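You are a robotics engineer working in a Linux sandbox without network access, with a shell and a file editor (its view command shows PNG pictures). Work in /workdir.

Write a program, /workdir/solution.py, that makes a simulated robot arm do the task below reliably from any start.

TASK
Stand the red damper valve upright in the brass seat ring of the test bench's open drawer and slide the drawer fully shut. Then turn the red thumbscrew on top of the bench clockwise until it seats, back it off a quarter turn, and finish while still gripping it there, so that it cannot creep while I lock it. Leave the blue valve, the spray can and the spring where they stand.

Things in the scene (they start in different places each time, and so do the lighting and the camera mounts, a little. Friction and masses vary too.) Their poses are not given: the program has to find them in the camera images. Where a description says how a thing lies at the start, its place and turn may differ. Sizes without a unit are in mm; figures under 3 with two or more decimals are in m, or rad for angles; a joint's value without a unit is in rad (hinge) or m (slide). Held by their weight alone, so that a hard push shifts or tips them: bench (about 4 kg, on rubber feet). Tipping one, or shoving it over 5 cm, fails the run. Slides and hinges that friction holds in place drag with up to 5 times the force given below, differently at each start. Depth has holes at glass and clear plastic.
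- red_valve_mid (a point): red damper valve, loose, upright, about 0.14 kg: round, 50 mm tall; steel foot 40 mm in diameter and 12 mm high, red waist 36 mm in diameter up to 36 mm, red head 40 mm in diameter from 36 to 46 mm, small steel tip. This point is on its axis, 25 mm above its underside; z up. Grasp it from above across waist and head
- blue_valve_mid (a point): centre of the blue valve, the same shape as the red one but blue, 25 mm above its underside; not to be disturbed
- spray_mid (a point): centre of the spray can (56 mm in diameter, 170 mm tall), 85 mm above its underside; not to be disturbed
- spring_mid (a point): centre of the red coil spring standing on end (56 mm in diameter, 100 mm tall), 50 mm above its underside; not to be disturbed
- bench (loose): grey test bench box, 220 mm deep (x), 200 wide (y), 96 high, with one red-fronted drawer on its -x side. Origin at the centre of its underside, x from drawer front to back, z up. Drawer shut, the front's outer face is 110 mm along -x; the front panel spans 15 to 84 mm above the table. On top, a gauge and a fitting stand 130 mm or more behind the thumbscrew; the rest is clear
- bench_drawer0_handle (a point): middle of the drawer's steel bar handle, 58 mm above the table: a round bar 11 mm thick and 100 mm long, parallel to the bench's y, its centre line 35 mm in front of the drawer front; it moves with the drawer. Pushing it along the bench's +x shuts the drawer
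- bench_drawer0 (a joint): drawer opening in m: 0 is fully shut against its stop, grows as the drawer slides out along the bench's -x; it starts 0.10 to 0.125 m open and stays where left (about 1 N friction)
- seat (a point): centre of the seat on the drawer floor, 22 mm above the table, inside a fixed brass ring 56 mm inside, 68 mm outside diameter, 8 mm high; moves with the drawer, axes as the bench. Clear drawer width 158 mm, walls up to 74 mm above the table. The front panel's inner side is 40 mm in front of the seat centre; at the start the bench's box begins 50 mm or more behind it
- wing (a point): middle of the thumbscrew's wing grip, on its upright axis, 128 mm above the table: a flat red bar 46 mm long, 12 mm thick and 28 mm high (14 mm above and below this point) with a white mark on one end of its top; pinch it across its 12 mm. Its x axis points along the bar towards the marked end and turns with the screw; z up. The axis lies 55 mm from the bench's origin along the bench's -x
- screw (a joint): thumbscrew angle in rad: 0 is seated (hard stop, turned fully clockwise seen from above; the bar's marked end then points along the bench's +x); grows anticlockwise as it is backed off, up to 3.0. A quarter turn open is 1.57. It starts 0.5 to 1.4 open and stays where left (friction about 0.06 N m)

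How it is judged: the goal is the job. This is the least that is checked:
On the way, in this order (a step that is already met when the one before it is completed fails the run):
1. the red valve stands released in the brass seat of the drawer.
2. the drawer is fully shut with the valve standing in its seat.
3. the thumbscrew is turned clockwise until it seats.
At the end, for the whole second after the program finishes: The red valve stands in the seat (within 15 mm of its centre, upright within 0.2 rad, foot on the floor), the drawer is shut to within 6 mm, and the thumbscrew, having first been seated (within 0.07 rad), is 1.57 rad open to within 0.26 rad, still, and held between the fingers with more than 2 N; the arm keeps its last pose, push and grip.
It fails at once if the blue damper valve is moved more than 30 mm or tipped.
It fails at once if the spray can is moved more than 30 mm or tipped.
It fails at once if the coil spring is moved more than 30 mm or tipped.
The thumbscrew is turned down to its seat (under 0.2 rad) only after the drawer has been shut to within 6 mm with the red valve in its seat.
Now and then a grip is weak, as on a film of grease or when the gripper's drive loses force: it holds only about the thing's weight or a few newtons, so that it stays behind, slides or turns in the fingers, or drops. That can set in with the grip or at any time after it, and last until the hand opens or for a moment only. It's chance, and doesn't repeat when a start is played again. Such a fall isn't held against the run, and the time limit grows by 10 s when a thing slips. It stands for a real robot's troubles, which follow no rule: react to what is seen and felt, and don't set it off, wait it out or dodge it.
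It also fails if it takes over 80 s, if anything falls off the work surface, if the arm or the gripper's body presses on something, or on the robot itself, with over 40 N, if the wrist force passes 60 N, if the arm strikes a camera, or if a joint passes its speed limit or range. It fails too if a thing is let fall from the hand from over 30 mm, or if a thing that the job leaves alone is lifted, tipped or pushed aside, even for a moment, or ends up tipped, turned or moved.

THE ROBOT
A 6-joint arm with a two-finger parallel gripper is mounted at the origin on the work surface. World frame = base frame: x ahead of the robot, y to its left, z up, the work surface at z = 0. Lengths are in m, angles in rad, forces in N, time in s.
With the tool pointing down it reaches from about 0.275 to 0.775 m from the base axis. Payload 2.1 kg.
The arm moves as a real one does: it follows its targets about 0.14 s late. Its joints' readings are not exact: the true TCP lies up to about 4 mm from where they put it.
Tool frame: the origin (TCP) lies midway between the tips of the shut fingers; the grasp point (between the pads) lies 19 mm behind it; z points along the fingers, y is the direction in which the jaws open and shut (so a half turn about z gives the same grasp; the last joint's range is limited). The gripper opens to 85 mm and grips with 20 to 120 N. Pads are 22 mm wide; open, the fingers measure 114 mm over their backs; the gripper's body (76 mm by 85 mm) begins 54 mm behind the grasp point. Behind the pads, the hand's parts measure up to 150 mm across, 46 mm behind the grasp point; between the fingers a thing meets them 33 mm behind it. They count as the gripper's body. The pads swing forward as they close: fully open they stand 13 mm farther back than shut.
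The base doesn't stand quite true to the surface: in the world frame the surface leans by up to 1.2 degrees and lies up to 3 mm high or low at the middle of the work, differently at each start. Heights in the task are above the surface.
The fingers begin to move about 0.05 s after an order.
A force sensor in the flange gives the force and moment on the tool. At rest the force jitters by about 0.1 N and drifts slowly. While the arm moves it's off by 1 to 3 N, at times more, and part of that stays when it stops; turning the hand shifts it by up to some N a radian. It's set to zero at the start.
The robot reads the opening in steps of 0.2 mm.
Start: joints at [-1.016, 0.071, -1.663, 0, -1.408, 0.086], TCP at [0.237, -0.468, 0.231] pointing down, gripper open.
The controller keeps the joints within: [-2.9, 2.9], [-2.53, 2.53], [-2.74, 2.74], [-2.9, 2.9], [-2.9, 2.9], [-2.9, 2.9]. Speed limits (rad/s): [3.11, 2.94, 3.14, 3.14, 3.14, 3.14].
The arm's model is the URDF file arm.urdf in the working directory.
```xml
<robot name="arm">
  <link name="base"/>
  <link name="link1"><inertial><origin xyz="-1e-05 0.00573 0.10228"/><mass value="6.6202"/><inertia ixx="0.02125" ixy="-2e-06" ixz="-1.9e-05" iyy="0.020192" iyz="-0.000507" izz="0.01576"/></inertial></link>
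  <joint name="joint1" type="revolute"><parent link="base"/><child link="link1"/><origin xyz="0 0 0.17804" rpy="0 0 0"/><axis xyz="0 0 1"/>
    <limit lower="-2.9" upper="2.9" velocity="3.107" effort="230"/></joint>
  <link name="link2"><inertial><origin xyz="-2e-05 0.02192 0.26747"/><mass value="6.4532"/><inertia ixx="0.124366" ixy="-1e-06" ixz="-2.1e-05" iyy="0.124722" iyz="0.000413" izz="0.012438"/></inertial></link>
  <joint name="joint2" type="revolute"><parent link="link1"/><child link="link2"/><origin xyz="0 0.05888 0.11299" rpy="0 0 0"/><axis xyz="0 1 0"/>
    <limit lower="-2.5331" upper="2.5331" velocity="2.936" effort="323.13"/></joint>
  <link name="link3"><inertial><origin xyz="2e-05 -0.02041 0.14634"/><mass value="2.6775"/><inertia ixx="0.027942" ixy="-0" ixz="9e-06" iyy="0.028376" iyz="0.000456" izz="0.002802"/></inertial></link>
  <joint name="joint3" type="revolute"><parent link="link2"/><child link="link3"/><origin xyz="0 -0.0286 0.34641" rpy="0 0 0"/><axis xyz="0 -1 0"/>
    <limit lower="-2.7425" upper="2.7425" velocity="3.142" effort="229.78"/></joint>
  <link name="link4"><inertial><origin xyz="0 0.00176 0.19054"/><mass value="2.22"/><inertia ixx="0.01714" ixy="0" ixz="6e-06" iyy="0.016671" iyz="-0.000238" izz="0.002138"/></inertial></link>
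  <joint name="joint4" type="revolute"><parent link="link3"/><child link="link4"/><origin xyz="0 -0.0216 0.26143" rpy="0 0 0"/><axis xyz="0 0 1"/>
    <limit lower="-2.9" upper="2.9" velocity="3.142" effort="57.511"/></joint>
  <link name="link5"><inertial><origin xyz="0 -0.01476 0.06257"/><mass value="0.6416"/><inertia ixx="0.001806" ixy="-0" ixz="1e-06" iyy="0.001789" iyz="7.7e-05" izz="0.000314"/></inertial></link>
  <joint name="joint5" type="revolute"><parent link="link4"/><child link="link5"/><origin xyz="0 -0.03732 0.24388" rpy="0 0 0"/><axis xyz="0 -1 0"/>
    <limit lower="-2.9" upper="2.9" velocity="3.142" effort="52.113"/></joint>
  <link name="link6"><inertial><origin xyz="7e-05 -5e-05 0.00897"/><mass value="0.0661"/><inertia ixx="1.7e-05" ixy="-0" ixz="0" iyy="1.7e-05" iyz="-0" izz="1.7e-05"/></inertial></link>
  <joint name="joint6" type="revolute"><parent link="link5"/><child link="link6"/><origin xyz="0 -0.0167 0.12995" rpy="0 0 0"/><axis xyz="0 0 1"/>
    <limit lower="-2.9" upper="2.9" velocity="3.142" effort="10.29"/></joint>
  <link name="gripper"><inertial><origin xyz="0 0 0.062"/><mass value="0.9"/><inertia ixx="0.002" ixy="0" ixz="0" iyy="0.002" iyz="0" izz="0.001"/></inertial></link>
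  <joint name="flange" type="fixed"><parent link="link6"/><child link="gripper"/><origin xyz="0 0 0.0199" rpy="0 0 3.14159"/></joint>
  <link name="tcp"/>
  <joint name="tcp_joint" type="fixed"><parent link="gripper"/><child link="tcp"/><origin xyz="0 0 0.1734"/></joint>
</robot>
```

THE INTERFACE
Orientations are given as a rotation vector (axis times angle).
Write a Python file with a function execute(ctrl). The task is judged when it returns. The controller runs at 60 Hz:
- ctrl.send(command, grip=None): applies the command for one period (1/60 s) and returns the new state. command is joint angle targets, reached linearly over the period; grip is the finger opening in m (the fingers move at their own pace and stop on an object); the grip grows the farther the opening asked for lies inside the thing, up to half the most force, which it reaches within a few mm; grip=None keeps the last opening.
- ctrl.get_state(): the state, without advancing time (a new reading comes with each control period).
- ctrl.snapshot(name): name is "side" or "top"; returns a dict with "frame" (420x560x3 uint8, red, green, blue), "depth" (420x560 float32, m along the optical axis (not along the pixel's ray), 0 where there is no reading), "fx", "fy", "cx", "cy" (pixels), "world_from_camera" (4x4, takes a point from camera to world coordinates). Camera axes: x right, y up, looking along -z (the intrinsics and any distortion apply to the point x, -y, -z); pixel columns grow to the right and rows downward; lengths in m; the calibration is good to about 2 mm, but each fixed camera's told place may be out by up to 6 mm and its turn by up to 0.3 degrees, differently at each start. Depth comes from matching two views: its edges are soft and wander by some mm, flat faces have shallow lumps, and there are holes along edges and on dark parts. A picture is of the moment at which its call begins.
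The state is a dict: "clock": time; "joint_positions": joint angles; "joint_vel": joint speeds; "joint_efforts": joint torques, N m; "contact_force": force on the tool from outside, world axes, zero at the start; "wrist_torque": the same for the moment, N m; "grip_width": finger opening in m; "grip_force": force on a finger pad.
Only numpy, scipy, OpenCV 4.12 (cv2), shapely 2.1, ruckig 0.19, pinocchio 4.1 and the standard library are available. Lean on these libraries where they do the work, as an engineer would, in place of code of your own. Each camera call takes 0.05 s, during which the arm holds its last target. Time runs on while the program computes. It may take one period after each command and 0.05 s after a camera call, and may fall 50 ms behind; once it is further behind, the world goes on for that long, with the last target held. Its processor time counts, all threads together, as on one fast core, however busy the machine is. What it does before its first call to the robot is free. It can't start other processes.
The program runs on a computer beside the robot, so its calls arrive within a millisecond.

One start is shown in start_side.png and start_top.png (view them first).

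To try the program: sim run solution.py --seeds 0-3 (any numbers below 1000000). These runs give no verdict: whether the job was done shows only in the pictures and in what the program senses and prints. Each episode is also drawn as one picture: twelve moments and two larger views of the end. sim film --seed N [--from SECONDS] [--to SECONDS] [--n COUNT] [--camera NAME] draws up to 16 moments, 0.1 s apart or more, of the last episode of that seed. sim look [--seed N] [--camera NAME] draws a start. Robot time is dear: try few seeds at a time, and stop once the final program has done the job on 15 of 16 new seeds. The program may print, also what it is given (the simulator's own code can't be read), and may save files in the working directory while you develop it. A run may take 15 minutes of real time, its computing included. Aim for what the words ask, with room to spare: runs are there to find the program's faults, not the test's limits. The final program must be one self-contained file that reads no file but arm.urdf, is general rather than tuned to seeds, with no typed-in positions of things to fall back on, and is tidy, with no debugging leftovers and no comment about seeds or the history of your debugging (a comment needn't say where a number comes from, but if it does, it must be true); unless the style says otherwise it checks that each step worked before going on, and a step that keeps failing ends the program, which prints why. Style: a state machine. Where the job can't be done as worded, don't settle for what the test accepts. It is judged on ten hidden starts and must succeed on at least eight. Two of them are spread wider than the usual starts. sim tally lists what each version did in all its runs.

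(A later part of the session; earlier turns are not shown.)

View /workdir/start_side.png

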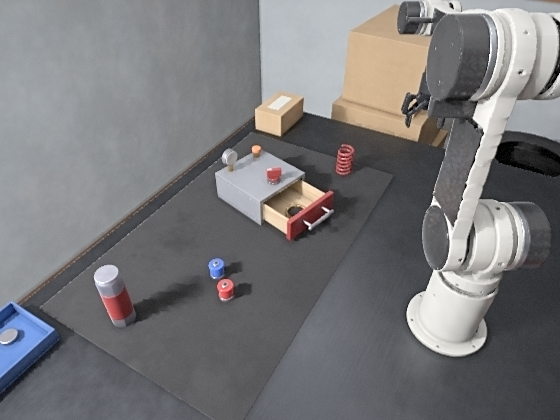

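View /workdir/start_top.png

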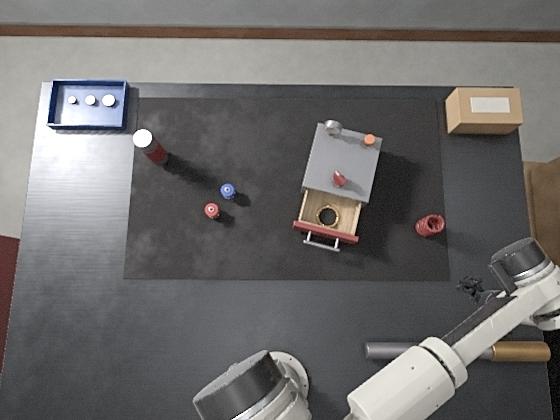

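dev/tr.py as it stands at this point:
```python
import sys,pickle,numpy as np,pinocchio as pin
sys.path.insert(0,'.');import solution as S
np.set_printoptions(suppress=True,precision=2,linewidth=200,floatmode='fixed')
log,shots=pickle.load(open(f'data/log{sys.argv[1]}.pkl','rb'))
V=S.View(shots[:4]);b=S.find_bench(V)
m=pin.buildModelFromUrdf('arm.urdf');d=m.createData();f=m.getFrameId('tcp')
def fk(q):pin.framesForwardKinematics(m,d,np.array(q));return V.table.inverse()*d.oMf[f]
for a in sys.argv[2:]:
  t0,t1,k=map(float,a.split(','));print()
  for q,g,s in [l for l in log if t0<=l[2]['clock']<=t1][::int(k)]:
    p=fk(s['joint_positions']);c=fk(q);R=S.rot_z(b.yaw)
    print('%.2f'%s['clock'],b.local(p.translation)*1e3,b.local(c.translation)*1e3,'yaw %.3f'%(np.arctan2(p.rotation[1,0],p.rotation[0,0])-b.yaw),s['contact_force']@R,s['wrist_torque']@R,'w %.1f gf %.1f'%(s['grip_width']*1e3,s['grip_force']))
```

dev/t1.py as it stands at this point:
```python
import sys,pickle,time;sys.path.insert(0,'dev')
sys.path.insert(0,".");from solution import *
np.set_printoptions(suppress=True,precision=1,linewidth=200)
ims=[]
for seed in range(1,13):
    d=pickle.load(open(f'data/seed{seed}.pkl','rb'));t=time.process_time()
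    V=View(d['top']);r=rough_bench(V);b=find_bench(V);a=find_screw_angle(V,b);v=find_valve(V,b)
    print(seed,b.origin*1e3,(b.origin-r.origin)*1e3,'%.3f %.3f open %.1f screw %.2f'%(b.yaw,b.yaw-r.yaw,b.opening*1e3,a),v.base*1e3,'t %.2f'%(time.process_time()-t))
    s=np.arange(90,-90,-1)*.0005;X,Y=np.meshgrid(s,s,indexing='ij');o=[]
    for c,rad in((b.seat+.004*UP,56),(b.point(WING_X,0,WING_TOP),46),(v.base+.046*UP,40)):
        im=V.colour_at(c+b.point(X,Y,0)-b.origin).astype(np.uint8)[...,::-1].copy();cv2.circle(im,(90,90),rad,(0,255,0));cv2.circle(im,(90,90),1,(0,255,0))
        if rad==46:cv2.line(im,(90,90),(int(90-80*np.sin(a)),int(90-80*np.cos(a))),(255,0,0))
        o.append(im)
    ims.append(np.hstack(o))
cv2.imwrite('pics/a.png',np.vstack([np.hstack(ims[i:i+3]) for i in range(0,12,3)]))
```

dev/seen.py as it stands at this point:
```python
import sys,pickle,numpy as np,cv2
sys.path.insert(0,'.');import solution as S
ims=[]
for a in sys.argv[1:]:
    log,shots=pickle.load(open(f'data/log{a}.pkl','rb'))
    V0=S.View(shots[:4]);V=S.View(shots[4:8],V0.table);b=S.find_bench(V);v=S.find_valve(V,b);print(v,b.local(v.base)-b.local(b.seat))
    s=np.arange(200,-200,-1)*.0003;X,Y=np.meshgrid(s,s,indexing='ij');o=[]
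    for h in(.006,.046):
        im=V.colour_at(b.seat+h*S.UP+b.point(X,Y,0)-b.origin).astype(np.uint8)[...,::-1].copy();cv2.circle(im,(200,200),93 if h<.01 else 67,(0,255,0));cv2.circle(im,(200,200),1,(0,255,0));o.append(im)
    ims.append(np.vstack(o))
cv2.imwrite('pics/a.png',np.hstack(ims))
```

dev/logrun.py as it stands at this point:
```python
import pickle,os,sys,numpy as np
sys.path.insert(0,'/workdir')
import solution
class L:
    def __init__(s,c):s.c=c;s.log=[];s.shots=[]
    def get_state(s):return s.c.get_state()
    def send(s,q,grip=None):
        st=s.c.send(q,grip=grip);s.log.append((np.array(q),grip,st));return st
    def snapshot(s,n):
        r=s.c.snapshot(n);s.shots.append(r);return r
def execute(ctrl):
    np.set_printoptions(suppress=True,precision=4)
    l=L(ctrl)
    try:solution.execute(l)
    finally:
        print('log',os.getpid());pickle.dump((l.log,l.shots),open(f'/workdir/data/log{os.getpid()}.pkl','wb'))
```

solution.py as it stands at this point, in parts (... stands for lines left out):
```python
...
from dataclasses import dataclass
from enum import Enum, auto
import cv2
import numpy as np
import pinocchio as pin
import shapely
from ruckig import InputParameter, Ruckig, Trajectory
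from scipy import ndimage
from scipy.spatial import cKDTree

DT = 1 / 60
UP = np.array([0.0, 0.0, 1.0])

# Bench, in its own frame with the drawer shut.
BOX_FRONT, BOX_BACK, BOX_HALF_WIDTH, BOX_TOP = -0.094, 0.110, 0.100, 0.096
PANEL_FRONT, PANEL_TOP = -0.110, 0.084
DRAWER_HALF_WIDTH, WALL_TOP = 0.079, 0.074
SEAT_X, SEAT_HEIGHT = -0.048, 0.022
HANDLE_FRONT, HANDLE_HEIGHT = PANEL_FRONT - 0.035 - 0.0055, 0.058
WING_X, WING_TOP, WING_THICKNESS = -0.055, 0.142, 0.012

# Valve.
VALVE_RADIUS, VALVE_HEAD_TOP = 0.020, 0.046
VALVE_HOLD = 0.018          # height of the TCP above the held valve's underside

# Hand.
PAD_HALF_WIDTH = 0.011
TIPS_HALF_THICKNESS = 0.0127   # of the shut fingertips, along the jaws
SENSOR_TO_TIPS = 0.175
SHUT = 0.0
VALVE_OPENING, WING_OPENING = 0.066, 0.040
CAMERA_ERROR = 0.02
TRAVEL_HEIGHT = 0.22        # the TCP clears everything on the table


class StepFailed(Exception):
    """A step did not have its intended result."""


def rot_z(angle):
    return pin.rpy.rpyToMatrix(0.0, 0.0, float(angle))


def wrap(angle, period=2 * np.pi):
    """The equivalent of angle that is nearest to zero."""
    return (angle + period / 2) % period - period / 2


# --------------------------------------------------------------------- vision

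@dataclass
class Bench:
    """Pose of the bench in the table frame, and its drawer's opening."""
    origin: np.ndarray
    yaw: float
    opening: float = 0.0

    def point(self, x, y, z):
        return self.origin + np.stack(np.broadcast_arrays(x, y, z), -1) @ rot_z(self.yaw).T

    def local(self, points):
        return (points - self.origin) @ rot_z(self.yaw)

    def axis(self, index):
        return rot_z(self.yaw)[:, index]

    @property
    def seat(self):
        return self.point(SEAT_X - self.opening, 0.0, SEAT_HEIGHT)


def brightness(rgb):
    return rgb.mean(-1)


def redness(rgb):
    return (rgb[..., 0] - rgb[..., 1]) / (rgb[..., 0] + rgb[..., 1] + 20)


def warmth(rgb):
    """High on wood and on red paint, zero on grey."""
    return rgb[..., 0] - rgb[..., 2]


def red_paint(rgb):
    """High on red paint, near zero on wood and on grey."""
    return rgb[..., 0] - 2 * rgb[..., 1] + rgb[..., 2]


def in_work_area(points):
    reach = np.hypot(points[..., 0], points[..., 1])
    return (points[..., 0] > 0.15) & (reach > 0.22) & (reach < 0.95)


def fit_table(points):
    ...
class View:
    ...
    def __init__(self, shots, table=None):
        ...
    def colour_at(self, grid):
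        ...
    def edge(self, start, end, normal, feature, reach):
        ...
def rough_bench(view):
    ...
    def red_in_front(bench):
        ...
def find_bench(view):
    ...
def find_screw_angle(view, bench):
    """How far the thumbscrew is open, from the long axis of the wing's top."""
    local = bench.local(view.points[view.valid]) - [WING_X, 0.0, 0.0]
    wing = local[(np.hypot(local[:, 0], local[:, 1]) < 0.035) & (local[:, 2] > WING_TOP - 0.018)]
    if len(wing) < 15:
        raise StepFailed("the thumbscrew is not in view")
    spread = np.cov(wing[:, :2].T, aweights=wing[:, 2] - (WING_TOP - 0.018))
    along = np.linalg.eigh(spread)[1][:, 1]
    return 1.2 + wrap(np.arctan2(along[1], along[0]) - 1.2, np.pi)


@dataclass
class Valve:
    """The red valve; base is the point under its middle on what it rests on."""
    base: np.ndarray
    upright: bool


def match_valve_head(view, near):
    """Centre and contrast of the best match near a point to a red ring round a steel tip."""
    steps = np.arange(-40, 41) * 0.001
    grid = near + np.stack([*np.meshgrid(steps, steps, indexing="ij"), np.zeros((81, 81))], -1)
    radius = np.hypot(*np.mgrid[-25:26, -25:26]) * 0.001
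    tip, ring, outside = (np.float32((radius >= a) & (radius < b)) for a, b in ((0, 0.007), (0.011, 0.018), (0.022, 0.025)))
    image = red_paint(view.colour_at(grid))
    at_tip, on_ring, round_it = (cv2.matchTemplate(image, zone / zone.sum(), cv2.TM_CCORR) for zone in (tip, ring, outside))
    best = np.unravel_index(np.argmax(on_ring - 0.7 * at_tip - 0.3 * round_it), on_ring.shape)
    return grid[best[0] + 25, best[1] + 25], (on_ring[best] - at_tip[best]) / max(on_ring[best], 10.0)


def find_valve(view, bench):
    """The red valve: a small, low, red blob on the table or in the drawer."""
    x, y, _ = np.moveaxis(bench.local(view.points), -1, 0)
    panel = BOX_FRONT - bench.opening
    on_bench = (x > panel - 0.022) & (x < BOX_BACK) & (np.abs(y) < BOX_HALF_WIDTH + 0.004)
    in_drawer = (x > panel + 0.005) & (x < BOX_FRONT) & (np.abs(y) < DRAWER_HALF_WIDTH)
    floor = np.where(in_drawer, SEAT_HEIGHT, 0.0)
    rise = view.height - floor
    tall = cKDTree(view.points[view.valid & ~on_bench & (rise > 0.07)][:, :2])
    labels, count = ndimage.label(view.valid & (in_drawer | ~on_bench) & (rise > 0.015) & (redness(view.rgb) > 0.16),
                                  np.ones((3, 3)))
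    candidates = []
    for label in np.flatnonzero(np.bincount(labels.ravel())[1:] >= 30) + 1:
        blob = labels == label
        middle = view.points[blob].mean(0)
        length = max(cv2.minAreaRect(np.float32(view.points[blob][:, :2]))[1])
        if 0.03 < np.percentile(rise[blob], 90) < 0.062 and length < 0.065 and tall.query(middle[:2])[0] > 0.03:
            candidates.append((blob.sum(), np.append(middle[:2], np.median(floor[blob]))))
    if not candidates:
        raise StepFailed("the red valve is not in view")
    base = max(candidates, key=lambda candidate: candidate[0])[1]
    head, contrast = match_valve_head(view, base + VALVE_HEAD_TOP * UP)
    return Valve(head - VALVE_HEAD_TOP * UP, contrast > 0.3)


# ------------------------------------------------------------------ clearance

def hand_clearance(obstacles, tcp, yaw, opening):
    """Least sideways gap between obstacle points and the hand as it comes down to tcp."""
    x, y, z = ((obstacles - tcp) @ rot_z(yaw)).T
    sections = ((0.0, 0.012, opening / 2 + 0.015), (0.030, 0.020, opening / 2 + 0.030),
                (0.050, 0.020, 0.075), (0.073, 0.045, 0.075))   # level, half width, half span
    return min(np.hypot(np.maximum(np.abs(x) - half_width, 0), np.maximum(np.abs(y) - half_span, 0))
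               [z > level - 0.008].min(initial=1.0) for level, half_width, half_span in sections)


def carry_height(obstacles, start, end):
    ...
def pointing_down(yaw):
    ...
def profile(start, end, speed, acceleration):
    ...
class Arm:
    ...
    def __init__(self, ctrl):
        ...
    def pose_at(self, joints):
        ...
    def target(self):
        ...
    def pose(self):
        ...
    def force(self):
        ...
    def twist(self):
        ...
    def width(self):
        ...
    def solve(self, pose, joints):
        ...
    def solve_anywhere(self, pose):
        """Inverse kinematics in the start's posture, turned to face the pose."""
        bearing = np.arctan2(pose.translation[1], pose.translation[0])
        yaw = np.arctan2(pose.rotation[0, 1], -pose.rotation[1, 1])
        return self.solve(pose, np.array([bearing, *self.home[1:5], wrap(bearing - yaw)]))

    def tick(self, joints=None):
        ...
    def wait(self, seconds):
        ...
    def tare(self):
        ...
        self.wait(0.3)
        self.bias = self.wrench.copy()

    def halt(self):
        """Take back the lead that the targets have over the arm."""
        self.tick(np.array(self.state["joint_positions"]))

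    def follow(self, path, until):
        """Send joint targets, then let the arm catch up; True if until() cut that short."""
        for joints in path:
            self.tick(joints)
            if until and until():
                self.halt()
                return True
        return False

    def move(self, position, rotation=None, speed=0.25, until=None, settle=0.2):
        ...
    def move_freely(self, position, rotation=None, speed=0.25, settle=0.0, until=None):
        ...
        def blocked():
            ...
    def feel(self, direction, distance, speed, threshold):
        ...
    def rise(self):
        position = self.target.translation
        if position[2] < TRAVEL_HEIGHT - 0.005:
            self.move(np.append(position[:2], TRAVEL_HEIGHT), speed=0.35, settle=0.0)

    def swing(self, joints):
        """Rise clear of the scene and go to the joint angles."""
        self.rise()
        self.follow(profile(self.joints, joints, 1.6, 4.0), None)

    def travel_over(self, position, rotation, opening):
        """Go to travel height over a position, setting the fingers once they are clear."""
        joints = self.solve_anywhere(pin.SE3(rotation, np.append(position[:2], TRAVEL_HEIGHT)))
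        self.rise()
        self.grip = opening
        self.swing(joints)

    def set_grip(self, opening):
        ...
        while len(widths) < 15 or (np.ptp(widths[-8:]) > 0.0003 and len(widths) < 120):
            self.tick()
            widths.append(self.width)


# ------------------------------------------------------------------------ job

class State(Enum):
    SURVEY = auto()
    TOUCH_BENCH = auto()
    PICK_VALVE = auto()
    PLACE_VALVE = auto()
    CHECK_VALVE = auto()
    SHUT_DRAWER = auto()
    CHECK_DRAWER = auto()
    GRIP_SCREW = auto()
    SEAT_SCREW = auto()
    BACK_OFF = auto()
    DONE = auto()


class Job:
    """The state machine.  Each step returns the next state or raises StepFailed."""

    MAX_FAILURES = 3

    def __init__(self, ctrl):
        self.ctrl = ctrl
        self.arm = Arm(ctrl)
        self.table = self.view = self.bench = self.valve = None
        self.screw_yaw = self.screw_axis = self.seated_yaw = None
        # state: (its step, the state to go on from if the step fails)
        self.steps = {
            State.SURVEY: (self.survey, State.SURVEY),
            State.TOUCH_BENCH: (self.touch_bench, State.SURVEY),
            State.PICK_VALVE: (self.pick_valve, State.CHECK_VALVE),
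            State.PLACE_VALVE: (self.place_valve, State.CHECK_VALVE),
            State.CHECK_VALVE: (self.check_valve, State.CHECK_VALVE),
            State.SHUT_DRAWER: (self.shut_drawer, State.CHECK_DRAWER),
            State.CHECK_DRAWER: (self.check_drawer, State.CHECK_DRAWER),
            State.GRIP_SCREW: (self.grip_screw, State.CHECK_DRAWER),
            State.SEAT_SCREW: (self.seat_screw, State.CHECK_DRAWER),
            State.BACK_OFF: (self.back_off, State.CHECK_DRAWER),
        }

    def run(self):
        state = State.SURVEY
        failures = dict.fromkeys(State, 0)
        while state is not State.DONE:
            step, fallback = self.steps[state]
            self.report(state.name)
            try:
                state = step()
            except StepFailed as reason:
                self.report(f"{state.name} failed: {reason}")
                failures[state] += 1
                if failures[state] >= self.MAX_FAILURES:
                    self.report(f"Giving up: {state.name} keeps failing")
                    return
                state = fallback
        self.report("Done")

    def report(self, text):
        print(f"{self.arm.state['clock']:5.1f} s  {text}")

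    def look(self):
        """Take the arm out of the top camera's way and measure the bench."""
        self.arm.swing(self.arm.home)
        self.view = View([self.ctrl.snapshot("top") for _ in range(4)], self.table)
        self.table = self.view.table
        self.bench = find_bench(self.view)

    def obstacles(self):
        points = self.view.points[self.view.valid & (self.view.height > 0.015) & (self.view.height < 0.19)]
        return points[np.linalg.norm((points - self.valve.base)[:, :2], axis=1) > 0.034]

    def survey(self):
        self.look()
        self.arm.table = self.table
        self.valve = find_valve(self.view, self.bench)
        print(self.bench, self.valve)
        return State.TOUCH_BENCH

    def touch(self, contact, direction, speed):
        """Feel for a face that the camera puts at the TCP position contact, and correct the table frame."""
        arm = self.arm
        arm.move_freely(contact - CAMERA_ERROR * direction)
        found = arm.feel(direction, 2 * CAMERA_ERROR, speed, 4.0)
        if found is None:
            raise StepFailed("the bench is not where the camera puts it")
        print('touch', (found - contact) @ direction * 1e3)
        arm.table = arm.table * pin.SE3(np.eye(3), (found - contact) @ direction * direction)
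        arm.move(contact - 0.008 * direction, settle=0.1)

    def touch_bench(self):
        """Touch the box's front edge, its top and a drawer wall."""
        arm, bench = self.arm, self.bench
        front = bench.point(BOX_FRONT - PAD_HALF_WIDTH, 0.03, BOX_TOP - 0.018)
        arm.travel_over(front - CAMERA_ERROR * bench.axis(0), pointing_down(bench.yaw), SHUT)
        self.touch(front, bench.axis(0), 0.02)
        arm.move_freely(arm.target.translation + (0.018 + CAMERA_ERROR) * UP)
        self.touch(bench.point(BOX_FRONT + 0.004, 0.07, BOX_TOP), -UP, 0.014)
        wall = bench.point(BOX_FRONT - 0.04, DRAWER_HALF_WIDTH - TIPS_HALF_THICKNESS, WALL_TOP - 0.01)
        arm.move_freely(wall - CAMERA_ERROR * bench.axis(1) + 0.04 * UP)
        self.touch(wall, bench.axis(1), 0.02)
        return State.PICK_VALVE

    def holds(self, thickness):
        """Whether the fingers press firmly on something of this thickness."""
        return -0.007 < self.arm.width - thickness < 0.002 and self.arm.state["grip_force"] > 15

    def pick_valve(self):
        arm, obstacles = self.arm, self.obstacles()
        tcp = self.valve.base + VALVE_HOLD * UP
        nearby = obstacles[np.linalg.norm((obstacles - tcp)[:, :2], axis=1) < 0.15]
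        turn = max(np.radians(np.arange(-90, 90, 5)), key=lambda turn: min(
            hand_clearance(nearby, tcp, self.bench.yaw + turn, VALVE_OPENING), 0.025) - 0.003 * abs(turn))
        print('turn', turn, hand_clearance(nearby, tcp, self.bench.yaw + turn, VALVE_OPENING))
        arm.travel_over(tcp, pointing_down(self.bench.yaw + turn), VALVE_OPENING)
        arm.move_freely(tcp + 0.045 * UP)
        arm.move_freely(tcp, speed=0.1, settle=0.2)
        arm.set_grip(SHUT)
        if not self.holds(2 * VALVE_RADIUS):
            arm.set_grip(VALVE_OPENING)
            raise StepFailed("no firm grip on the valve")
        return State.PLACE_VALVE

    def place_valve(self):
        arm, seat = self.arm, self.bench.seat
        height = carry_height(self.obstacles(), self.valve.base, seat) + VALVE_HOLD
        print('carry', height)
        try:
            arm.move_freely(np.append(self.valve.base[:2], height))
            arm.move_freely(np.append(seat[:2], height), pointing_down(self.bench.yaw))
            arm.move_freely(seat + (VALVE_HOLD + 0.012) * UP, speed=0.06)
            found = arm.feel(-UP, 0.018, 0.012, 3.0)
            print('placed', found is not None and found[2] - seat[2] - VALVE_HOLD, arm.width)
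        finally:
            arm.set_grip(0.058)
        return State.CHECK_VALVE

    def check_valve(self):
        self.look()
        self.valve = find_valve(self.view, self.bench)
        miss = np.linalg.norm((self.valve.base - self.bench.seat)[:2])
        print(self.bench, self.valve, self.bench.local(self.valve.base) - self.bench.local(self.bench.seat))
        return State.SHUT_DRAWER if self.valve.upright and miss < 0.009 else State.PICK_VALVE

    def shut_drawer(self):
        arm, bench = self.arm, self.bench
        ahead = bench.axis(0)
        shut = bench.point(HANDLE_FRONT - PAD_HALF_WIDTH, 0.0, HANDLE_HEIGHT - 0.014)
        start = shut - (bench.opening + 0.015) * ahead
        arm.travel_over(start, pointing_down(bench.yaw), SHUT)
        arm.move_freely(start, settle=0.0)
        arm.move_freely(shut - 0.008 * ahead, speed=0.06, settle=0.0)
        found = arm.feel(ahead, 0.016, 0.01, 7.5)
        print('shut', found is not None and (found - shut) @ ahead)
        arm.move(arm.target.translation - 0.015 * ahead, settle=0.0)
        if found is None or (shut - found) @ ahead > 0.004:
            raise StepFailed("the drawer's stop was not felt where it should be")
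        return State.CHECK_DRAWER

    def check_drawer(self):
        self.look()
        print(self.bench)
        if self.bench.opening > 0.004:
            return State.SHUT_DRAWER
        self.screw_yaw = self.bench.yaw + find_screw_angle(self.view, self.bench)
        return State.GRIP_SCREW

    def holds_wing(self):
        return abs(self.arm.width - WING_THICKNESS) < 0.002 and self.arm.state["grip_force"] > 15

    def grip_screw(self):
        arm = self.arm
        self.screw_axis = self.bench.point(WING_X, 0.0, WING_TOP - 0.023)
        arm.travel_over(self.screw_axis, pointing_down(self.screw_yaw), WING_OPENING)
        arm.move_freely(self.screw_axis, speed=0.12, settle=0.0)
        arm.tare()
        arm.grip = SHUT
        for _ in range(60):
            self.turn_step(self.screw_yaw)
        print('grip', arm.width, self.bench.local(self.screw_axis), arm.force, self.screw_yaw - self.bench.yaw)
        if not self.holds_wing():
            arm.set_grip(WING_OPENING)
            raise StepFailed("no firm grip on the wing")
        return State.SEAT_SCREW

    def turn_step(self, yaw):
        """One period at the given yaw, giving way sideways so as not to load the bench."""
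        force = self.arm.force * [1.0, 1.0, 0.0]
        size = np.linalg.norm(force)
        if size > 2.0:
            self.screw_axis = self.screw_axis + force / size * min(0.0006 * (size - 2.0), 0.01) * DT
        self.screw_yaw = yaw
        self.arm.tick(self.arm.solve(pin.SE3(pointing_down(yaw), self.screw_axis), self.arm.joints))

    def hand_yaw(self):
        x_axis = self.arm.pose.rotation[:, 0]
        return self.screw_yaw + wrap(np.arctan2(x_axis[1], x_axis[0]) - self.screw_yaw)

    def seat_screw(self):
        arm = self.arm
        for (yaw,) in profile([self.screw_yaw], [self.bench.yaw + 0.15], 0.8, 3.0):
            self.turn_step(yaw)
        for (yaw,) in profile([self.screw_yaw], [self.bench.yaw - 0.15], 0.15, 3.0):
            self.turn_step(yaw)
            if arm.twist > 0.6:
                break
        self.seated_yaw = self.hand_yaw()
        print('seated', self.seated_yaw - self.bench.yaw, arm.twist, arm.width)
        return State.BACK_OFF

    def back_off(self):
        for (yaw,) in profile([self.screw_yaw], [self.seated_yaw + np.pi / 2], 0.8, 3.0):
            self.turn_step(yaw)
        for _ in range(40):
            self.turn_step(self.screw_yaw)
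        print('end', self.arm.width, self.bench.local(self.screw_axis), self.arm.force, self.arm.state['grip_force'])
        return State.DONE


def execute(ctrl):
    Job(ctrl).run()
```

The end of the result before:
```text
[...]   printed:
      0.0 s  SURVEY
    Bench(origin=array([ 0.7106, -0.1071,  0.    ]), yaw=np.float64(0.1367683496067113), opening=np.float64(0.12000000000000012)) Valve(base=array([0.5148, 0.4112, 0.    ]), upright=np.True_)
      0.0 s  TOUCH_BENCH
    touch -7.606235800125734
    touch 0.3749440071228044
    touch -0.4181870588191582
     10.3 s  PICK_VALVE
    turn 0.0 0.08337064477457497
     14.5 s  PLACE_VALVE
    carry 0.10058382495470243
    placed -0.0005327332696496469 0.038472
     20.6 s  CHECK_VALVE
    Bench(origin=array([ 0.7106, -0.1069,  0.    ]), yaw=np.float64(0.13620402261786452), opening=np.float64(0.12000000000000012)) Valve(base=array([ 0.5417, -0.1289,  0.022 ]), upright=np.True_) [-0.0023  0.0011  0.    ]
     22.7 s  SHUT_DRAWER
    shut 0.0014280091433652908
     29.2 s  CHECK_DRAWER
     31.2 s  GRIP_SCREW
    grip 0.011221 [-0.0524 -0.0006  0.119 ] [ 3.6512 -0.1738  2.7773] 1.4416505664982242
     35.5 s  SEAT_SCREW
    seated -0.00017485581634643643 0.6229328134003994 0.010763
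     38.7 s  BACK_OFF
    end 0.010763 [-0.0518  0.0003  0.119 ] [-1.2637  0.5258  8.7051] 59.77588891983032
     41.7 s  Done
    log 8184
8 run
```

```bash
cd /workdir; cp solution.py dev/v2.py; python3 dev/tr.py 5722 36.9,38.0,4; python3 - <<'E'
s=open('solution.py').read()
def R(a,b):
    global s
    assert s.count(a)>=1,a
    s=s.replace(a,b)
def B(a,b,new):
    global s
    i=s.index(a);j=s.index(b,i) if b else len(s);s=s[:i]+new+s[j:]
B("# Bench, in its own","class StepFailed",'''# Bench, in its own frame with the drawer shut.
BOX_FRONT, BOX_BACK, BOX_HALF_WIDTH, BOX_TOP = -0.0955, 0.110, 0.100, 0.096
PANEL_FRONT, PANEL_TOP = -0.110, 0.084
DRAWER_HALF_WIDTH, WALL_TOP = 0.079, 0.074
SEAT_X, SEAT_HEIGHT, SEAT_RADIUS = -0.049, 0.022, 0.028
HANDLE_FRONT, HANDLE_HEIGHT = PANEL_FRONT - 0.035 - 0.0055, 0.058
WING_X, WING_TOP, WING_THICKNESS = -0.055, 0.142, 0.012
SEATED_TORQUE = 0.55           # N m, well above the screw's friction

# Valve.
VALVE_RADIUS, VALVE_HEAD_TOP = 0.020, 0.046
VALVE_HOLD = 0.018             # height of the TCP above the held valve's underside
VALVE_SAG = 0.030              # how far the valve can slide down the pads and still be held

# Hand.
PAD_HALF_WIDTH = 0.011
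TIPS_HALF_THICKNESS = 0.0127   # of the shut fingertips, along the jaws
SENSOR_TO_TIPS = 0.175
SHUT, OPEN = 0.0, 0.064
FIRM_GRIP = 15.0

TRAVEL_HEIGHT = 0.22           # the TCP clears everything on the table
CAMERA_ERROR = 0.02            # bound on the disagreement between camera and arm


''')
R("(reach < 0.95)","(reach < 0.98)")
R('''def wrap(angle''','''def heading_of(vector):
    return np.arctan2(vector[1], vector[0])


def at_height(point, height):
    return np.append(point[:2], height)


def flat_distance(points, point):
    return np.linalg.norm((points - point)[..., :2], axis=-1)


def wrap(angle''')
R("wrap(np.arctan2(along[1], along[0]) - 1.2, np.pi)","wrap(heading_of(along) - 1.2, np.pi)")
B("@dataclass\nclass Valve","def find_valve",'''@dataclass
class Valve:
    """The red valve: the floor point under its red part and, if it lies, the heading from foot to head."""
    base: np.ndarray
    heading: float | None = None

    @property
    def upright(self):
        return self.heading is None


def match_valve_head(view, near):
    """Centre of a red ring round a steel tip close to a point, or None if there is none."""
    steps = np.arange(-42, 43) * 0.001
    x, y = np.meshgrid(steps, steps, indexing="ij")
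    grid = near + np.stack([x, y, np.zeros_like(x)], -1)
    image = red_paint(view.colour_at(grid))
    radius, angle = np.hypot(x, y)[17:-17, 17:-17], np.arctan2(y, x)[17:-17, 17:-17]

    def mean_over(zone):
        return cv2.matchTemplate(image, np.float32(zone / zone.sum()), cv2.TM_CCORR)

    ring = (radius > 0.011) & (radius < 0.018)
    sectors = np.array([mean_over(ring & (np.abs(wrap(angle - k * np.pi / 3)) <= np.pi / 6)) for k in range(6)])
    tip, outside = mean_over(radius < 0.007), mean_over((radius > 0.022) & (radius < 0.025))
    best = np.unravel_index(np.argmax(sectors.mean(0) - 0.7 * tip - 0.3 * outside), tip.shape)
    print('ring', sectors.min(0)[best], sectors.mean(0)[best], tip[best])
    if sectors.min(0)[best] - tip[best] < 0.1 * sectors.mean(0)[best]:
        return None
    return grid[best[0] + 25, best[1] + 25]


''')
B("    base = max(candidates","# ---------",'''    base = max(candidates, key=lambda candidate: candidate[0])[1]
    head = match_valve_head(view, base + VALVE_HEAD_TOP * UP)
    if head is not None:
        return Valve(head - VALVE_HEAD_TOP * UP)
    rise = view.height - base[2]
    foot = (view.valid & (flat_distance(view.points, base) < 0.034) & (rise > 0.022) & (rise < 0.048)
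            & (redness(view.rgb) < 0.1))
    if not foot.any():
        raise StepFailed("cannot tell how the red valve lies")
    return Valve(base, heading_of(base - view.points[foot].mean(0)))


''')
B("def hand_clearance","# ---------",'''def hand_clearance(obstacles, tcp, yaw):
    """Least sideways gap between obstacle points and the open hand as it comes down to tcp."""
    x, y, z = ((obstacles - tcp) @ rot_z(yaw)).T
    sections = ((0.0, 0.012, OPEN / 2 + 0.015), (0.030, 0.020, OPEN / 2 + 0.030),
                (0.050, 0.020, 0.075), (0.073, 0.043, 0.075))   # level, half width, half span
    return min(np.maximum(np.abs(x) - half_width, np.abs(y) - half_span)[z > level - 0.004].min(initial=1.0)
               for level, half_width, half_span in sections)


def carry_height(obstacles, start, end):
    """Height of the TCP that lets the hand and the held valve pass from start to end."""
    gap = shapely.distance(shapely.LineString([start[:2], end[:2]]), shapely.points(obstacles[:, :2]))
    under_valve = obstacles[gap < 0.038, 2].max(initial=SEAT_HEIGHT)
    under_hand = obstacles[gap < 0.095, 2].max(initial=SEAT_HEIGHT)
    return max(under_valve + VALVE_HOLD + 0.022, under_hand - 0.02)


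def free_spot(view, obstacles, near):
    """A point of bare table, near if possible, with room for the hand to lean 45 degrees."""
    spots = view.points[view.valid & (np.abs(view.height) < 0.006)][::40]
    reach = flat_distance(spots, 0.0)
    spots = spots[(reach > 0.38) & (reach < 0.60) & (np.abs(heading_of(spots.T)) < 0.9)]
    room = np.array([np.min(flat_distance(obstacles[::3], spot) - obstacles[::3, 2]) for spot in spots])
    if not np.any(room > 0.05):
        raise StepFailed("no room on the table to right the valve")
    return at_height(spots[np.argmax(np.minimum(room, 0.08) - 0.03 * flat_distance(spots, near))], 0.0)


''')
R("bearing = np.arctan2(pose.translation[1], pose.translation[0])\n        yaw = np.arctan2(pose.rotation[0, 1], -pose.rotation[1, 1])","bearing, yaw = heading_of(pose.translation), heading_of(pose.rotation[:, 0])")
R('"""Inverse kinematics in the start\'s posture, turned to face the pose."""','"""Inverse kinematics for a downward pose, in the posture of the start."""')
R("np.append(position[:2], TRAVEL_HEIGHT)","at_height(position, TRAVEL_HEIGHT)")
B("    def follow","    def travel_over",'''    def move(self, position, rotation=None, speed=0.25, settle=0.0, until=lambda: False):
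        """Move the TCP in a straight line; True if until() stopped it on the way."""
        start = self.target
        shift = position - start.translation
        turn = np.zeros(3) if rotation is None else pin.log3(start.rotation.T @ rotation)
        length = max(np.linalg.norm(shift), 0.15 * np.linalg.norm(turn), 1e-6)
        path = [self.joints]
        for (distance,) in profile([0.0], [length], speed, 1.0):
            share = distance / length
            pose = pin.SE3(start.rotation @ pin.exp3(share * turn), start.translation + share * shift)
            path.append(self.solve(pose, path[-1]))
        for joints in path[1:] + path[-1:] * round(settle / DT):
            self.tick(joints)
            if until():
                self.halt()
                return True
        return False

    def move_freely(self, position, rotation=None, speed=0.25, settle=0.0, until=lambda: False):
        """A straight move on which the hand should meet nothing; True if until() stopped it."""
        before = self.force
        stopped = self.move(position, rotation, speed, settle,
                            lambda: until() or np.linalg.norm(self.force - before) > 12)
        if stopped and not until():
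            raise StepFailed("the hand was stopped on its way")
        return stopped

    def feel(self, direction, distance, speed, threshold):
        """Advance until something resists; where the TCP then was, or None."""
        self.tare()
        if self.move(self.target.translation + distance * direction, speed=speed, settle=0.2,
                     until=lambda: -self.force @ direction > threshold):
            return self.pose.translation
        return None

    def rise(self):
        position = self.target.translation
        if position[2] < TRAVEL_HEIGHT - 0.005:
            self.move(at_height(position, TRAVEL_HEIGHT), speed=0.35)

    def swing(self, goal):
        """Rise clear of the scene and go to the joint angles goal."""
        self.rise()
        for joints in profile(self.joints, goal, 1.6, 4.0):
            self.tick(joints)

''')
B("class State(Enum)",None,'''class State(Enum):
    SURVEY = auto()
    TOUCH_BENCH = auto()
    PICK_VALVE = auto()
    PLACE_VALVE = auto()
    CHECK_VALVE = auto()
    RECOVER_VALVE = auto()
    RIGHT_VALVE = auto()
    SHUT_DRAWER = auto()
    CHECK_DRAWER = auto()
    REACH_SCREW = auto()
    GRIP_SCREW = auto()
    SEAT_SCREW = auto()
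    BACK_OFF = auto()
    DONE = auto()


class Job:
    """The state machine.  Each step returns the next state or raises StepFailed."""

    MAX_FAILURES = 3

    def __init__(self, ctrl):
        self.ctrl = ctrl
        self.arm = Arm(ctrl)
        self.view = self.bench = self.valve = None
        self.grasp = None        # pose at which the fingers closed on the valve, while they hold it
        self.screw_axis = self.screw_yaw = None   # the hand's target on the thumbscrew
        self.seated_yaw = None   # the hand's yaw at the thumbscrew's stop
        self.steps = {           # state: (its step, the state that follows a failure)
            State.SURVEY: (self.survey, State.SURVEY),
            State.TOUCH_BENCH: (self.touch_bench, State.SURVEY),
            State.PICK_VALVE: (self.pick_valve, State.RECOVER_VALVE),
            State.PLACE_VALVE: (self.place_valve, State.RECOVER_VALVE),
            State.CHECK_VALVE: (self.check_valve, State.RECOVER_VALVE),
            State.RECOVER_VALVE: (self.recover_valve, State.RECOVER_VALVE),
            State.RIGHT_VALVE: (self.right_valve, State.RECOVER_VALVE),
            State.SHUT_DRAWER: (self.shut_drawer, State.CHECK_DRAWER),
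            State.CHECK_DRAWER: (self.check_drawer, State.SHUT_DRAWER),
            State.REACH_SCREW: (self.reach_screw, State.CHECK_DRAWER),
            State.GRIP_SCREW: (self.grip_screw, State.CHECK_DRAWER),
            State.SEAT_SCREW: (self.seat_screw, State.GRIP_SCREW),
            State.BACK_OFF: (self.back_off, State.GRIP_SCREW),
        }

    def run(self):
        state = State.SURVEY
        failures = dict.fromkeys(State, 0)
        while state is not State.DONE:
            step, fallback = self.steps[state]
            self.report(state.name)
            try:
                state = step()
            except StepFailed as reason:
                self.report(f"{state.name} failed: {reason}")
                failures[state] += 1
                if failures[state] >= self.MAX_FAILURES:
                    self.report(f"Giving up: {state.name} keeps failing ({reason})")
                    return
                state = fallback
        self.report("Done: valve seated, drawer shut, thumbscrew held a quarter turn open")

    def report(self, text):
        print(f"{self.ctrl.get_state()['clock']:5.1f} s  {text}")

    def look(self):
        """Take the arm out of the top camera's way and measure the bench."""
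        self.arm.swing(self.arm.home)
        self.view = View([self.ctrl.snapshot("top") for _ in range(4)], self.view and self.view.table)
        self.bench = find_bench(self.view)

    def holds(self, thickness):
        """Whether the fingers press firmly on something of this thickness."""
        return -0.007 < self.arm.width - thickness < 0.001 and self.arm.state["grip_force"] > FIRM_GRIP

    # Finding things

    def survey(self):
        self.look()
        self.arm.table = self.view.table
        self.valve = find_valve(self.view, self.bench)
        return State.TOUCH_BENCH

    def touch(self, contact, direction, speed):
        """Feel for a face that the camera puts at the TCP position contact, and correct the arm's frame."""
        arm = self.arm
        arm.move_freely(contact - CAMERA_ERROR * direction)
        found = arm.feel(direction, 2 * CAMERA_ERROR, speed, 4.0)
        if found is None:
            raise StepFailed("the bench is not where the camera puts it")
        arm.table = arm.table * pin.SE3(np.eye(3), (found - contact) @ direction * direction)
        arm.move(contact - 0.008 * direction, settle=0.1)

    def touch_bench(self):
        """Touch the box's front edge, its top and a drawer wall."""
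        arm, bench = self.arm, self.bench
        front = bench.point(BOX_FRONT - PAD_HALF_WIDTH, 0.03, BOX_TOP - 0.018)
        arm.travel_over(front - CAMERA_ERROR * bench.axis(0), pointing_down(bench.yaw), SHUT)
        self.touch(front, bench.axis(0), 0.02)
        arm.move_freely(at_height(arm.target.translation, BOX_TOP + CAMERA_ERROR))
        self.touch(bench.point(BOX_FRONT + 0.004, 0.07, BOX_TOP), -UP, 0.014)
        wall = bench.point(BOX_FRONT - 0.04, DRAWER_HALF_WIDTH - TIPS_HALF_THICKNESS, WALL_TOP - 0.01)
        arm.move_freely(wall - CAMERA_ERROR * bench.axis(1) + 0.04 * UP)
        self.touch(wall, bench.axis(1), 0.02)
        return State.PICK_VALVE if self.valve.upright else State.RIGHT_VALVE

    # The valve

    def obstacles(self):
        """What stands above the valve's floor, other than the valve."""
        points = self.view.points[self.view.valid & (self.view.height < 0.19)]
        rise = points[:, 2] - self.valve.base[2]
        own = (flat_distance(points, self.valve.base) < (0.034 if self.valve.upright else 0.042)) & (rise < 0.056)
        return points[(rise > 0.015) & ~own]

    def reach_valve(self, tcp, yaws):
        """Bring the open hand down to tcp at the first of the yaws that leaves it most room."""
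        arm, obstacles = self.arm, self.obstacles()
        nearby = obstacles[flat_distance(obstacles, tcp) < 0.13]
        room = np.array([min(hand_clearance(nearby, tcp, yaw), 0.022) for yaw in yaws])
        if room.max() < -0.008:
            raise StepFailed("no room for the hand beside the valve")
        middle = (heading_of(tcp) + self.bench.yaw) / 2   # keeps the last joint inside its range
        arm.travel_over(tcp, pointing_down(middle + wrap(yaws[room.argmax()] - middle, np.pi)), OPEN)
        arm.move_freely(at_height(tcp, BOX_TOP + 0.01))
        arm.move_freely(tcp, speed=0.12 if room.max() > 0.008 else 0.03, settle=0.2)

    def grip_valve(self):
        self.grasp = self.arm.target
        self.arm.set_grip(SHUT)
        if not self.holds(2 * VALVE_RADIUS):
            self.release_valve()
            raise StepFailed("no firm grip on the valve")

    def release_valve(self):
        self.arm.set_grip(OPEN)
        self.grasp = None

    def valve_gone(self):
        return self.arm.width < 1.4 * VALVE_RADIUS

    def lift_valve(self, height):
        if self.arm.move_freely(at_height(self.arm.target.translation, height),
                                until=lambda: not self.holds(2 * VALVE_RADIUS)):
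            raise StepFailed("the grip on the valve gave way")

    def carry_valve(self, position, rotation=None, speed=0.25):
        if self.arm.move_freely(position, rotation, speed, until=self.valve_gone):
            raise StepFailed("the valve slipped out of the fingers")

    def set_valve_down(self, tcp):
        """Lower the valve by feel and let go; how far above tcp the hand was when the valve landed."""
        self.carry_valve(tcp + VALVE_SAG * UP)
        found = self.arm.feel(-UP, VALVE_SAG + 0.012, 0.016, 3.0)
        self.release_valve()
        if found is None:
            raise StepFailed("the valve was not felt to land")
        return found[2] - tcp[2]

    def pick_valve(self):
        turns = sorted(np.radians(np.arange(-90, 90, 5)), key=abs)
        self.reach_valve(self.valve.base + VALVE_HOLD * UP, self.bench.yaw + np.array(turns))
        self.grip_valve()
        return State.PLACE_VALVE

    def place_valve(self):
        seat = self.bench.seat
        height = carry_height(self.obstacles(), self.valve.base, seat)
        if flat_distance(self.valve.base, seat) < VALVE_RADIUS:
            height = SEAT_HEIGHT + VALVE_HOLD + VALVE_SAG
        self.lift_valve(height)
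        self.carry_valve(at_height(seat, height), pointing_down(self.bench.yaw))
        early = self.set_valve_down(seat + VALVE_HOLD * UP)
        if early > 0.005:
            raise StepFailed(f"the valve landed {early * 1000:.0f} mm early: on the ring, or it slid in the fingers")
        return State.CHECK_VALVE

    def check_valve(self):
        self.look()
        self.valve = find_valve(self.view, self.bench)
        miss = flat_distance(self.valve.base, self.bench.seat)
        if not self.valve.upright or miss > SEAT_RADIUS - VALVE_RADIUS + 0.001:
            raise StepFailed("the valve does not stand in the seat")
        self.report(f"the valve stands {miss * 1000:.1f} mm from the seat's centre")
        return State.SHUT_DRAWER

    def recover_valve(self):
        """Put the valve back where it was gripped if it is still in the hand, then find it again."""
        if self.grasp is not None and not self.valve_gone():
            here, back = self.arm.target.translation, self.grasp.translation
            height = max(here[2], back[2] + VALVE_SAG)
            if flat_distance(here, back) > VALVE_RADIUS:
                height = carry_height(self.obstacles(), here, back) + VALVE_SAG
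            self.arm.move(at_height(here, height), speed=0.1)
            self.carry_valve(at_height(back, height), self.grasp.rotation, speed=0.15)
            self.set_valve_down(back)
        self.grasp = None
        self.look()
        self.valve = find_valve(self.view, self.bench)
        return State.PICK_VALVE if self.valve.upright else State.RIGHT_VALVE

    def right_valve(self):
        """Lay the fallen valve on bare table, grip it leaning one way and stand it up leaning the other."""
        arm, valve, obstacles = self.arm, self.valve, self.obstacles()
        spot = free_spot(self.view, obstacles, valve.base)
        pinch_from_foot, tips_past_axis = 0.034, 0.010
        towards_head = rot_z(valve.heading)[:, 0]
        self.reach_valve(valve.base + 0.005 * towards_head + (VALVE_RADIUS - tips_past_axis) * UP, [valve.heading])
        self.grip_valve()

        # The valve is laid square to the arm's plane: leaning sideways avoids the wrist's singularity.
        held = arm.target.rotation
        bearing = heading_of(spot)
        level = pointing_down(bearing + np.copysign(np.pi / 2, wrap(heading_of(held[:, 0]) - bearing)))
        lean = pin.exp3(np.pi / 4 * np.cross(UP, level @ held.T @ towards_head))

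        def tcp_for(pinch_height, rotation):
            return spot + pinch_height * UP + tips_past_axis * rotation[:, 2]

        height = carry_height(obstacles, valve.base, spot)
        self.lift_valve(height)
        self.carry_valve(at_height(spot, height), level)
        self.set_valve_down(tcp_for(VALVE_RADIUS, level))
        arm.move_freely(tcp_for(VALVE_RADIUS, lean @ level), lean @ level, speed=0.15, settle=0.2)
        self.grip_valve()
        standing = tcp_for(pinch_from_foot, lean.T @ level)
        self.lift_valve(standing[2] + VALVE_SAG)
        self.carry_valve(standing + VALVE_SAG * UP, lean.T @ level, speed=0.15)
        self.set_valve_down(standing)

        self.look()
        self.valve = find_valve(self.view, self.bench)
        if not self.valve.upright:
            raise StepFailed("the valve did not stay upright")
        return State.PICK_VALVE

    # The drawer

    def shut_drawer(self):
        """Push the handle with the shut fingers until the drawer's stop is felt."""
        arm, bench = self.arm, self.bench
        ahead = bench.axis(0)
        shut = bench.point(HANDLE_FRONT - PAD_HALF_WIDTH, 0.0, HANDLE_HEIGHT - 0.014)
        start = shut - (bench.opening + 0.015) * ahead
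        arm.travel_over(start, pointing_down(bench.yaw), SHUT)
        arm.move_freely(start, settle=0.1)
        try:
            arm.move(start + 0.016 * ahead, speed=0.03)
            arm.move_freely(shut - 0.008 * ahead, speed=0.06)
            found = arm.feel(ahead, 0.016, 0.01, 7.5)
        finally:
            arm.move(arm.target.translation - 0.015 * ahead)
        if found is None or (shut - found) @ ahead > 0.003:
            raise StepFailed("the drawer's stop was not felt where it should be")
        return State.CHECK_DRAWER

    def check_drawer(self):
        self.look()
        if self.bench.opening > 0.003:
            raise StepFailed(f"the drawer is {self.bench.opening * 1000:.0f} mm open")
        return State.REACH_SCREW

    # The thumbscrew

    def turn_step(self, yaw):
        """One period at the given yaw, giving way sideways so as not to load the bench."""
        force = self.arm.force * [1.0, 1.0, 0.0]
        size = np.linalg.norm(force)
        if size > 2.0:
            self.screw_axis = self.screw_axis + force / size * min(0.0006 * (size - 2.0), 0.01) * DT
        self.screw_yaw = yaw
        self.arm.tick(self.arm.solve(pin.SE3(pointing_down(yaw), self.screw_axis), self.arm.joints))

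    def turn_screw(self, goal, speed, settle=0.0):
        """Turn the gripped wing to the yaw goal; True if a hard resistance stopped it first."""
        for (yaw,) in profile([self.screw_yaw], [goal], speed, 3.0) + [[goal]] * round(settle / DT):
            self.turn_step(yaw)
            slipped = not self.holds(WING_THICKNESS)
            if slipped or abs(self.arm.twist) > SEATED_TORQUE:
                self.screw_yaw += wrap(heading_of(self.arm.pose.rotation[:, 0]) - self.screw_yaw)
                self.arm.halt()
                if slipped:
                    raise StepFailed("the grip on the wing gave way")
                return True
        return False

    def reach_screw(self):
        self.screw_axis = self.bench.point(WING_X, 0.0, WING_TOP - 0.023)
        self.screw_yaw = self.bench.yaw + find_screw_angle(self.view, self.bench)
        self.arm.travel_over(self.screw_axis, pointing_down(self.screw_yaw), OPEN)
        self.arm.move_freely(self.screw_axis, speed=0.12)
        return State.GRIP_SCREW

    def grip_screw(self):
        """Take a fresh grip; the closing pads line the wing up with the hand, clear of the stop."""
        arm = self.arm
        arm.set_grip(0.035)
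        self.screw_yaw = max(self.screw_yaw, self.bench.yaw + 0.2)
        arm.move(self.screw_axis, pointing_down(self.screw_yaw))
        arm.tare()
        arm.grip = SHUT
        for _ in range(round(0.8 / DT)):
            self.turn_step(self.screw_yaw)
        if not self.holds(WING_THICKNESS):
            arm.set_grip(OPEN)
            raise StepFailed("no firm grip on the wing")
        return State.SEAT_SCREW if self.seated_yaw is None else State.BACK_OFF

    def seat_screw(self):
        stopped = self.turn_screw(self.bench.yaw + 0.12, 0.8) or self.turn_screw(self.bench.yaw - 0.15, 0.15)
        angle = self.screw_yaw - self.bench.yaw
        if not stopped or angle > 0.06:
            raise StepFailed("the thumbscrew's stop was not felt where it should be")
        self.seated_yaw = self.screw_yaw
        self.report(f"the thumbscrew seats with the hand at {angle:+.3f} rad to the bench")
        return State.BACK_OFF

    def back_off(self):
        for _ in range(round(0.3 / DT)):   # unload the stop
            self.turn_step(max(self.screw_yaw, self.seated_yaw + 0.03))
        if self.turn_screw(self.seated_yaw + np.pi / 2, 0.8, settle=0.7):
            raise StepFailed("the thumbscrew jams")
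        return State.DONE


def execute(ctrl):
    Job(ctrl).run()
''')
open('solution.py','w').write(s)
E
python3 dev/t1.py | grep ring;  python3 dev/seen.py 4586 5722 5724 5726 5731 7996 8126 8171 8184 | grep ring
cat > dev/fault.py <<'E'
# fault injection: the wrapper opens the fingers at a chosen moment of the first carry
import pickle,os,sys,numpy as np
sys.path.insert(0,'/workdir');sys.path.insert(0,'/workdir/dev')
import solution
from logrun import L
class F(L):
    t0=None;n=0
    def send(s,q,grip=None):
        st=s.c.get_state()
        if s.t0 is None and st['grip_force']>40 and st['grip_width']>.03:s.t0=st['clock']
        if s.t0 and s.delay<st['clock']-s.t0<s.delay+.2:grip=.046
        return L.send(s,q,grip)
def execute(ctrl):
    np.set_printoptions(suppress=True,precision=4)
    l=F(ctrl);l.delay=float(np.random.default_rng(os.getpid()).uniform(1.3,3.0));print('delay',l.delay)
    try:solution.execute(l)
    finally:
        print('log',os.getpid());pickle.dump((l.log,l.shots),open(f'/workdir/data/log{os.getpid()}.pkl','wb'))
E
```

```text

36.91 [-60.90  -1.92 111.46] [-61.06  -2.18 111.19] yaw 0.047 [-1.03  2.97  8.65] [0.29 0.10 0.24] w 10.8 gf 59.8
36.98 [-60.91  -1.90 111.44] [-61.06  -2.18 111.19] yaw 0.037 [-1.30  3.56  8.69] [0.30 0.09 0.24] w 10.8 gf 59.8
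37.04 [-60.89  -1.89 111.45] [-61.06  -2.18 111.19] yaw 0.027 [-1.04  3.57  8.93] [0.32 0.09 0.24] w 10.8 gf 59.8
37.11 [-60.90  -1.87 111.47] [-61.07  -2.18 111.19] yaw 0.017 [-0.76  3.59  8.62] [0.33 0.09 0.24] w 10.8 gf 59.8
37.17 [-60.90  -1.87 111.44] [-61.07  -2.17 111.19] yaw 0.007 [-0.94  3.43  8.50] [0.34 0.09 0.24] w 10.8 gf 59.7
37.24 [-60.91  -1.87 111.45] [-61.07  -2.16 111.19] yaw -0.003 [-1.02  3.71  8.59] [0.34 0.08 0.24] w 10.8 gf 59.7
37.31 [-60.91  -1.85 111.45] [-61.07  -2.15 111.19] yaw -0.013 [-0.84  3.68  8.67] [0.34 0.07 0.24] w 10.8 gf 59.7
37.38 [-60.91  -1.83 111.45] [-61.08  -2.14 111.19] yaw -0.023 [-1.36  3.94  8.54] [0.35 0.07 0.24] w 10.8 gf 59.7
37.44 [-60.90  -1.84 111.45] [-61.08  -2.13 111.19] yaw -0.033 [-1.17  3.27  8.42] [0.31 0.05 0.32] w 11.0 gf 60.7
37.51 [-60.89  -1.82 111.46] [-61.08  -2.13 111.19] yaw -0.043 [-0.88  3.01  8.61] [0.27 0.04 0.49] w 11.0 gf 63.2
37.58 [-60.89  -1.82 111.48] [-61.08  -2.13 111.19] yaw -0.052 [-0.42  2.70  9.11] [0.22 0.05 0.66] w 11.0 gf 66.0
37.64 [-60.89  -1.79 111.47] [-61.08  -2.13 111.19] yaw -0.061 [-0.85  2.55  8.92] [0.20 0.05 0.80] w 11.0 gf 68.8
37.71 [-60.89  -1.80 111.49] [-61.08  -2.13 111.19] yaw -0.065 [-0.77  2.45  8.89] [0.16 0.05 0.87] w 11.0 gf 70.2
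37.77 [-60.89  -1.80 111.48] [-61.08  -2.13 111.19] yaw -0.063 [-0.50  2.32  8.58] [0.17 0.04 0.80] w 11.0 gf 69.1
37.84 [-60.91  -1.80 111.46] [-61.08  -2.13 111.19] yaw -0.050 [-0.20  2.46  8.50] [ 0.19 -0.01  0.50] w 11.0 gf 63.7
37.91 [-60.92  -1.80 111.46] [-61.08  -2.13 111.19] yaw -0.027 [-0.94  2.84  8.69] [0.22 0.01 0.00] w 10.8 gf 57.9
37.98 [-60.73  -1.82 111.46] [-61.08  -2.13 111.19] yaw 0.009 [-0.44  2.06  9.08] [ 0.02 -0.05 -0.27] w 10.8 gf 58.4
ring 67.397095 75.43626 36.86474
ring 61.90129 67.32288 38.709824
ring 59.08612 66.338715 28.611856
ring 69.25293 77.455345 47.40656
ring 56.51108 68.52249 31.661306
ring 74.14681 80.69773 44.257317
ring 74.040955 82.75436 44.822124
ring 67.44289 74.987175 26.631693
ring 38.9823 50.459423 12.026884
ring 64.07703 69.37545 41.94314
ring 50.184868 58.7999 19.381872
ring 59.479347 67.81675 18.096996
ring 61.094517 70.51817 39.541073
ring 58.748363 63.61081 35.900486
ring 55.986122 67.551125 42.41207
ring 64.06472 74.38192 49.09983
ring 68.57247 73.677025 47.14009
ring 62.910473 70.81547 42.316463
ring 68.556076 78.74752 42.228737
ring 63.396225 75.28774 42.245956
ring 53.934628 61.649 37.02249
```

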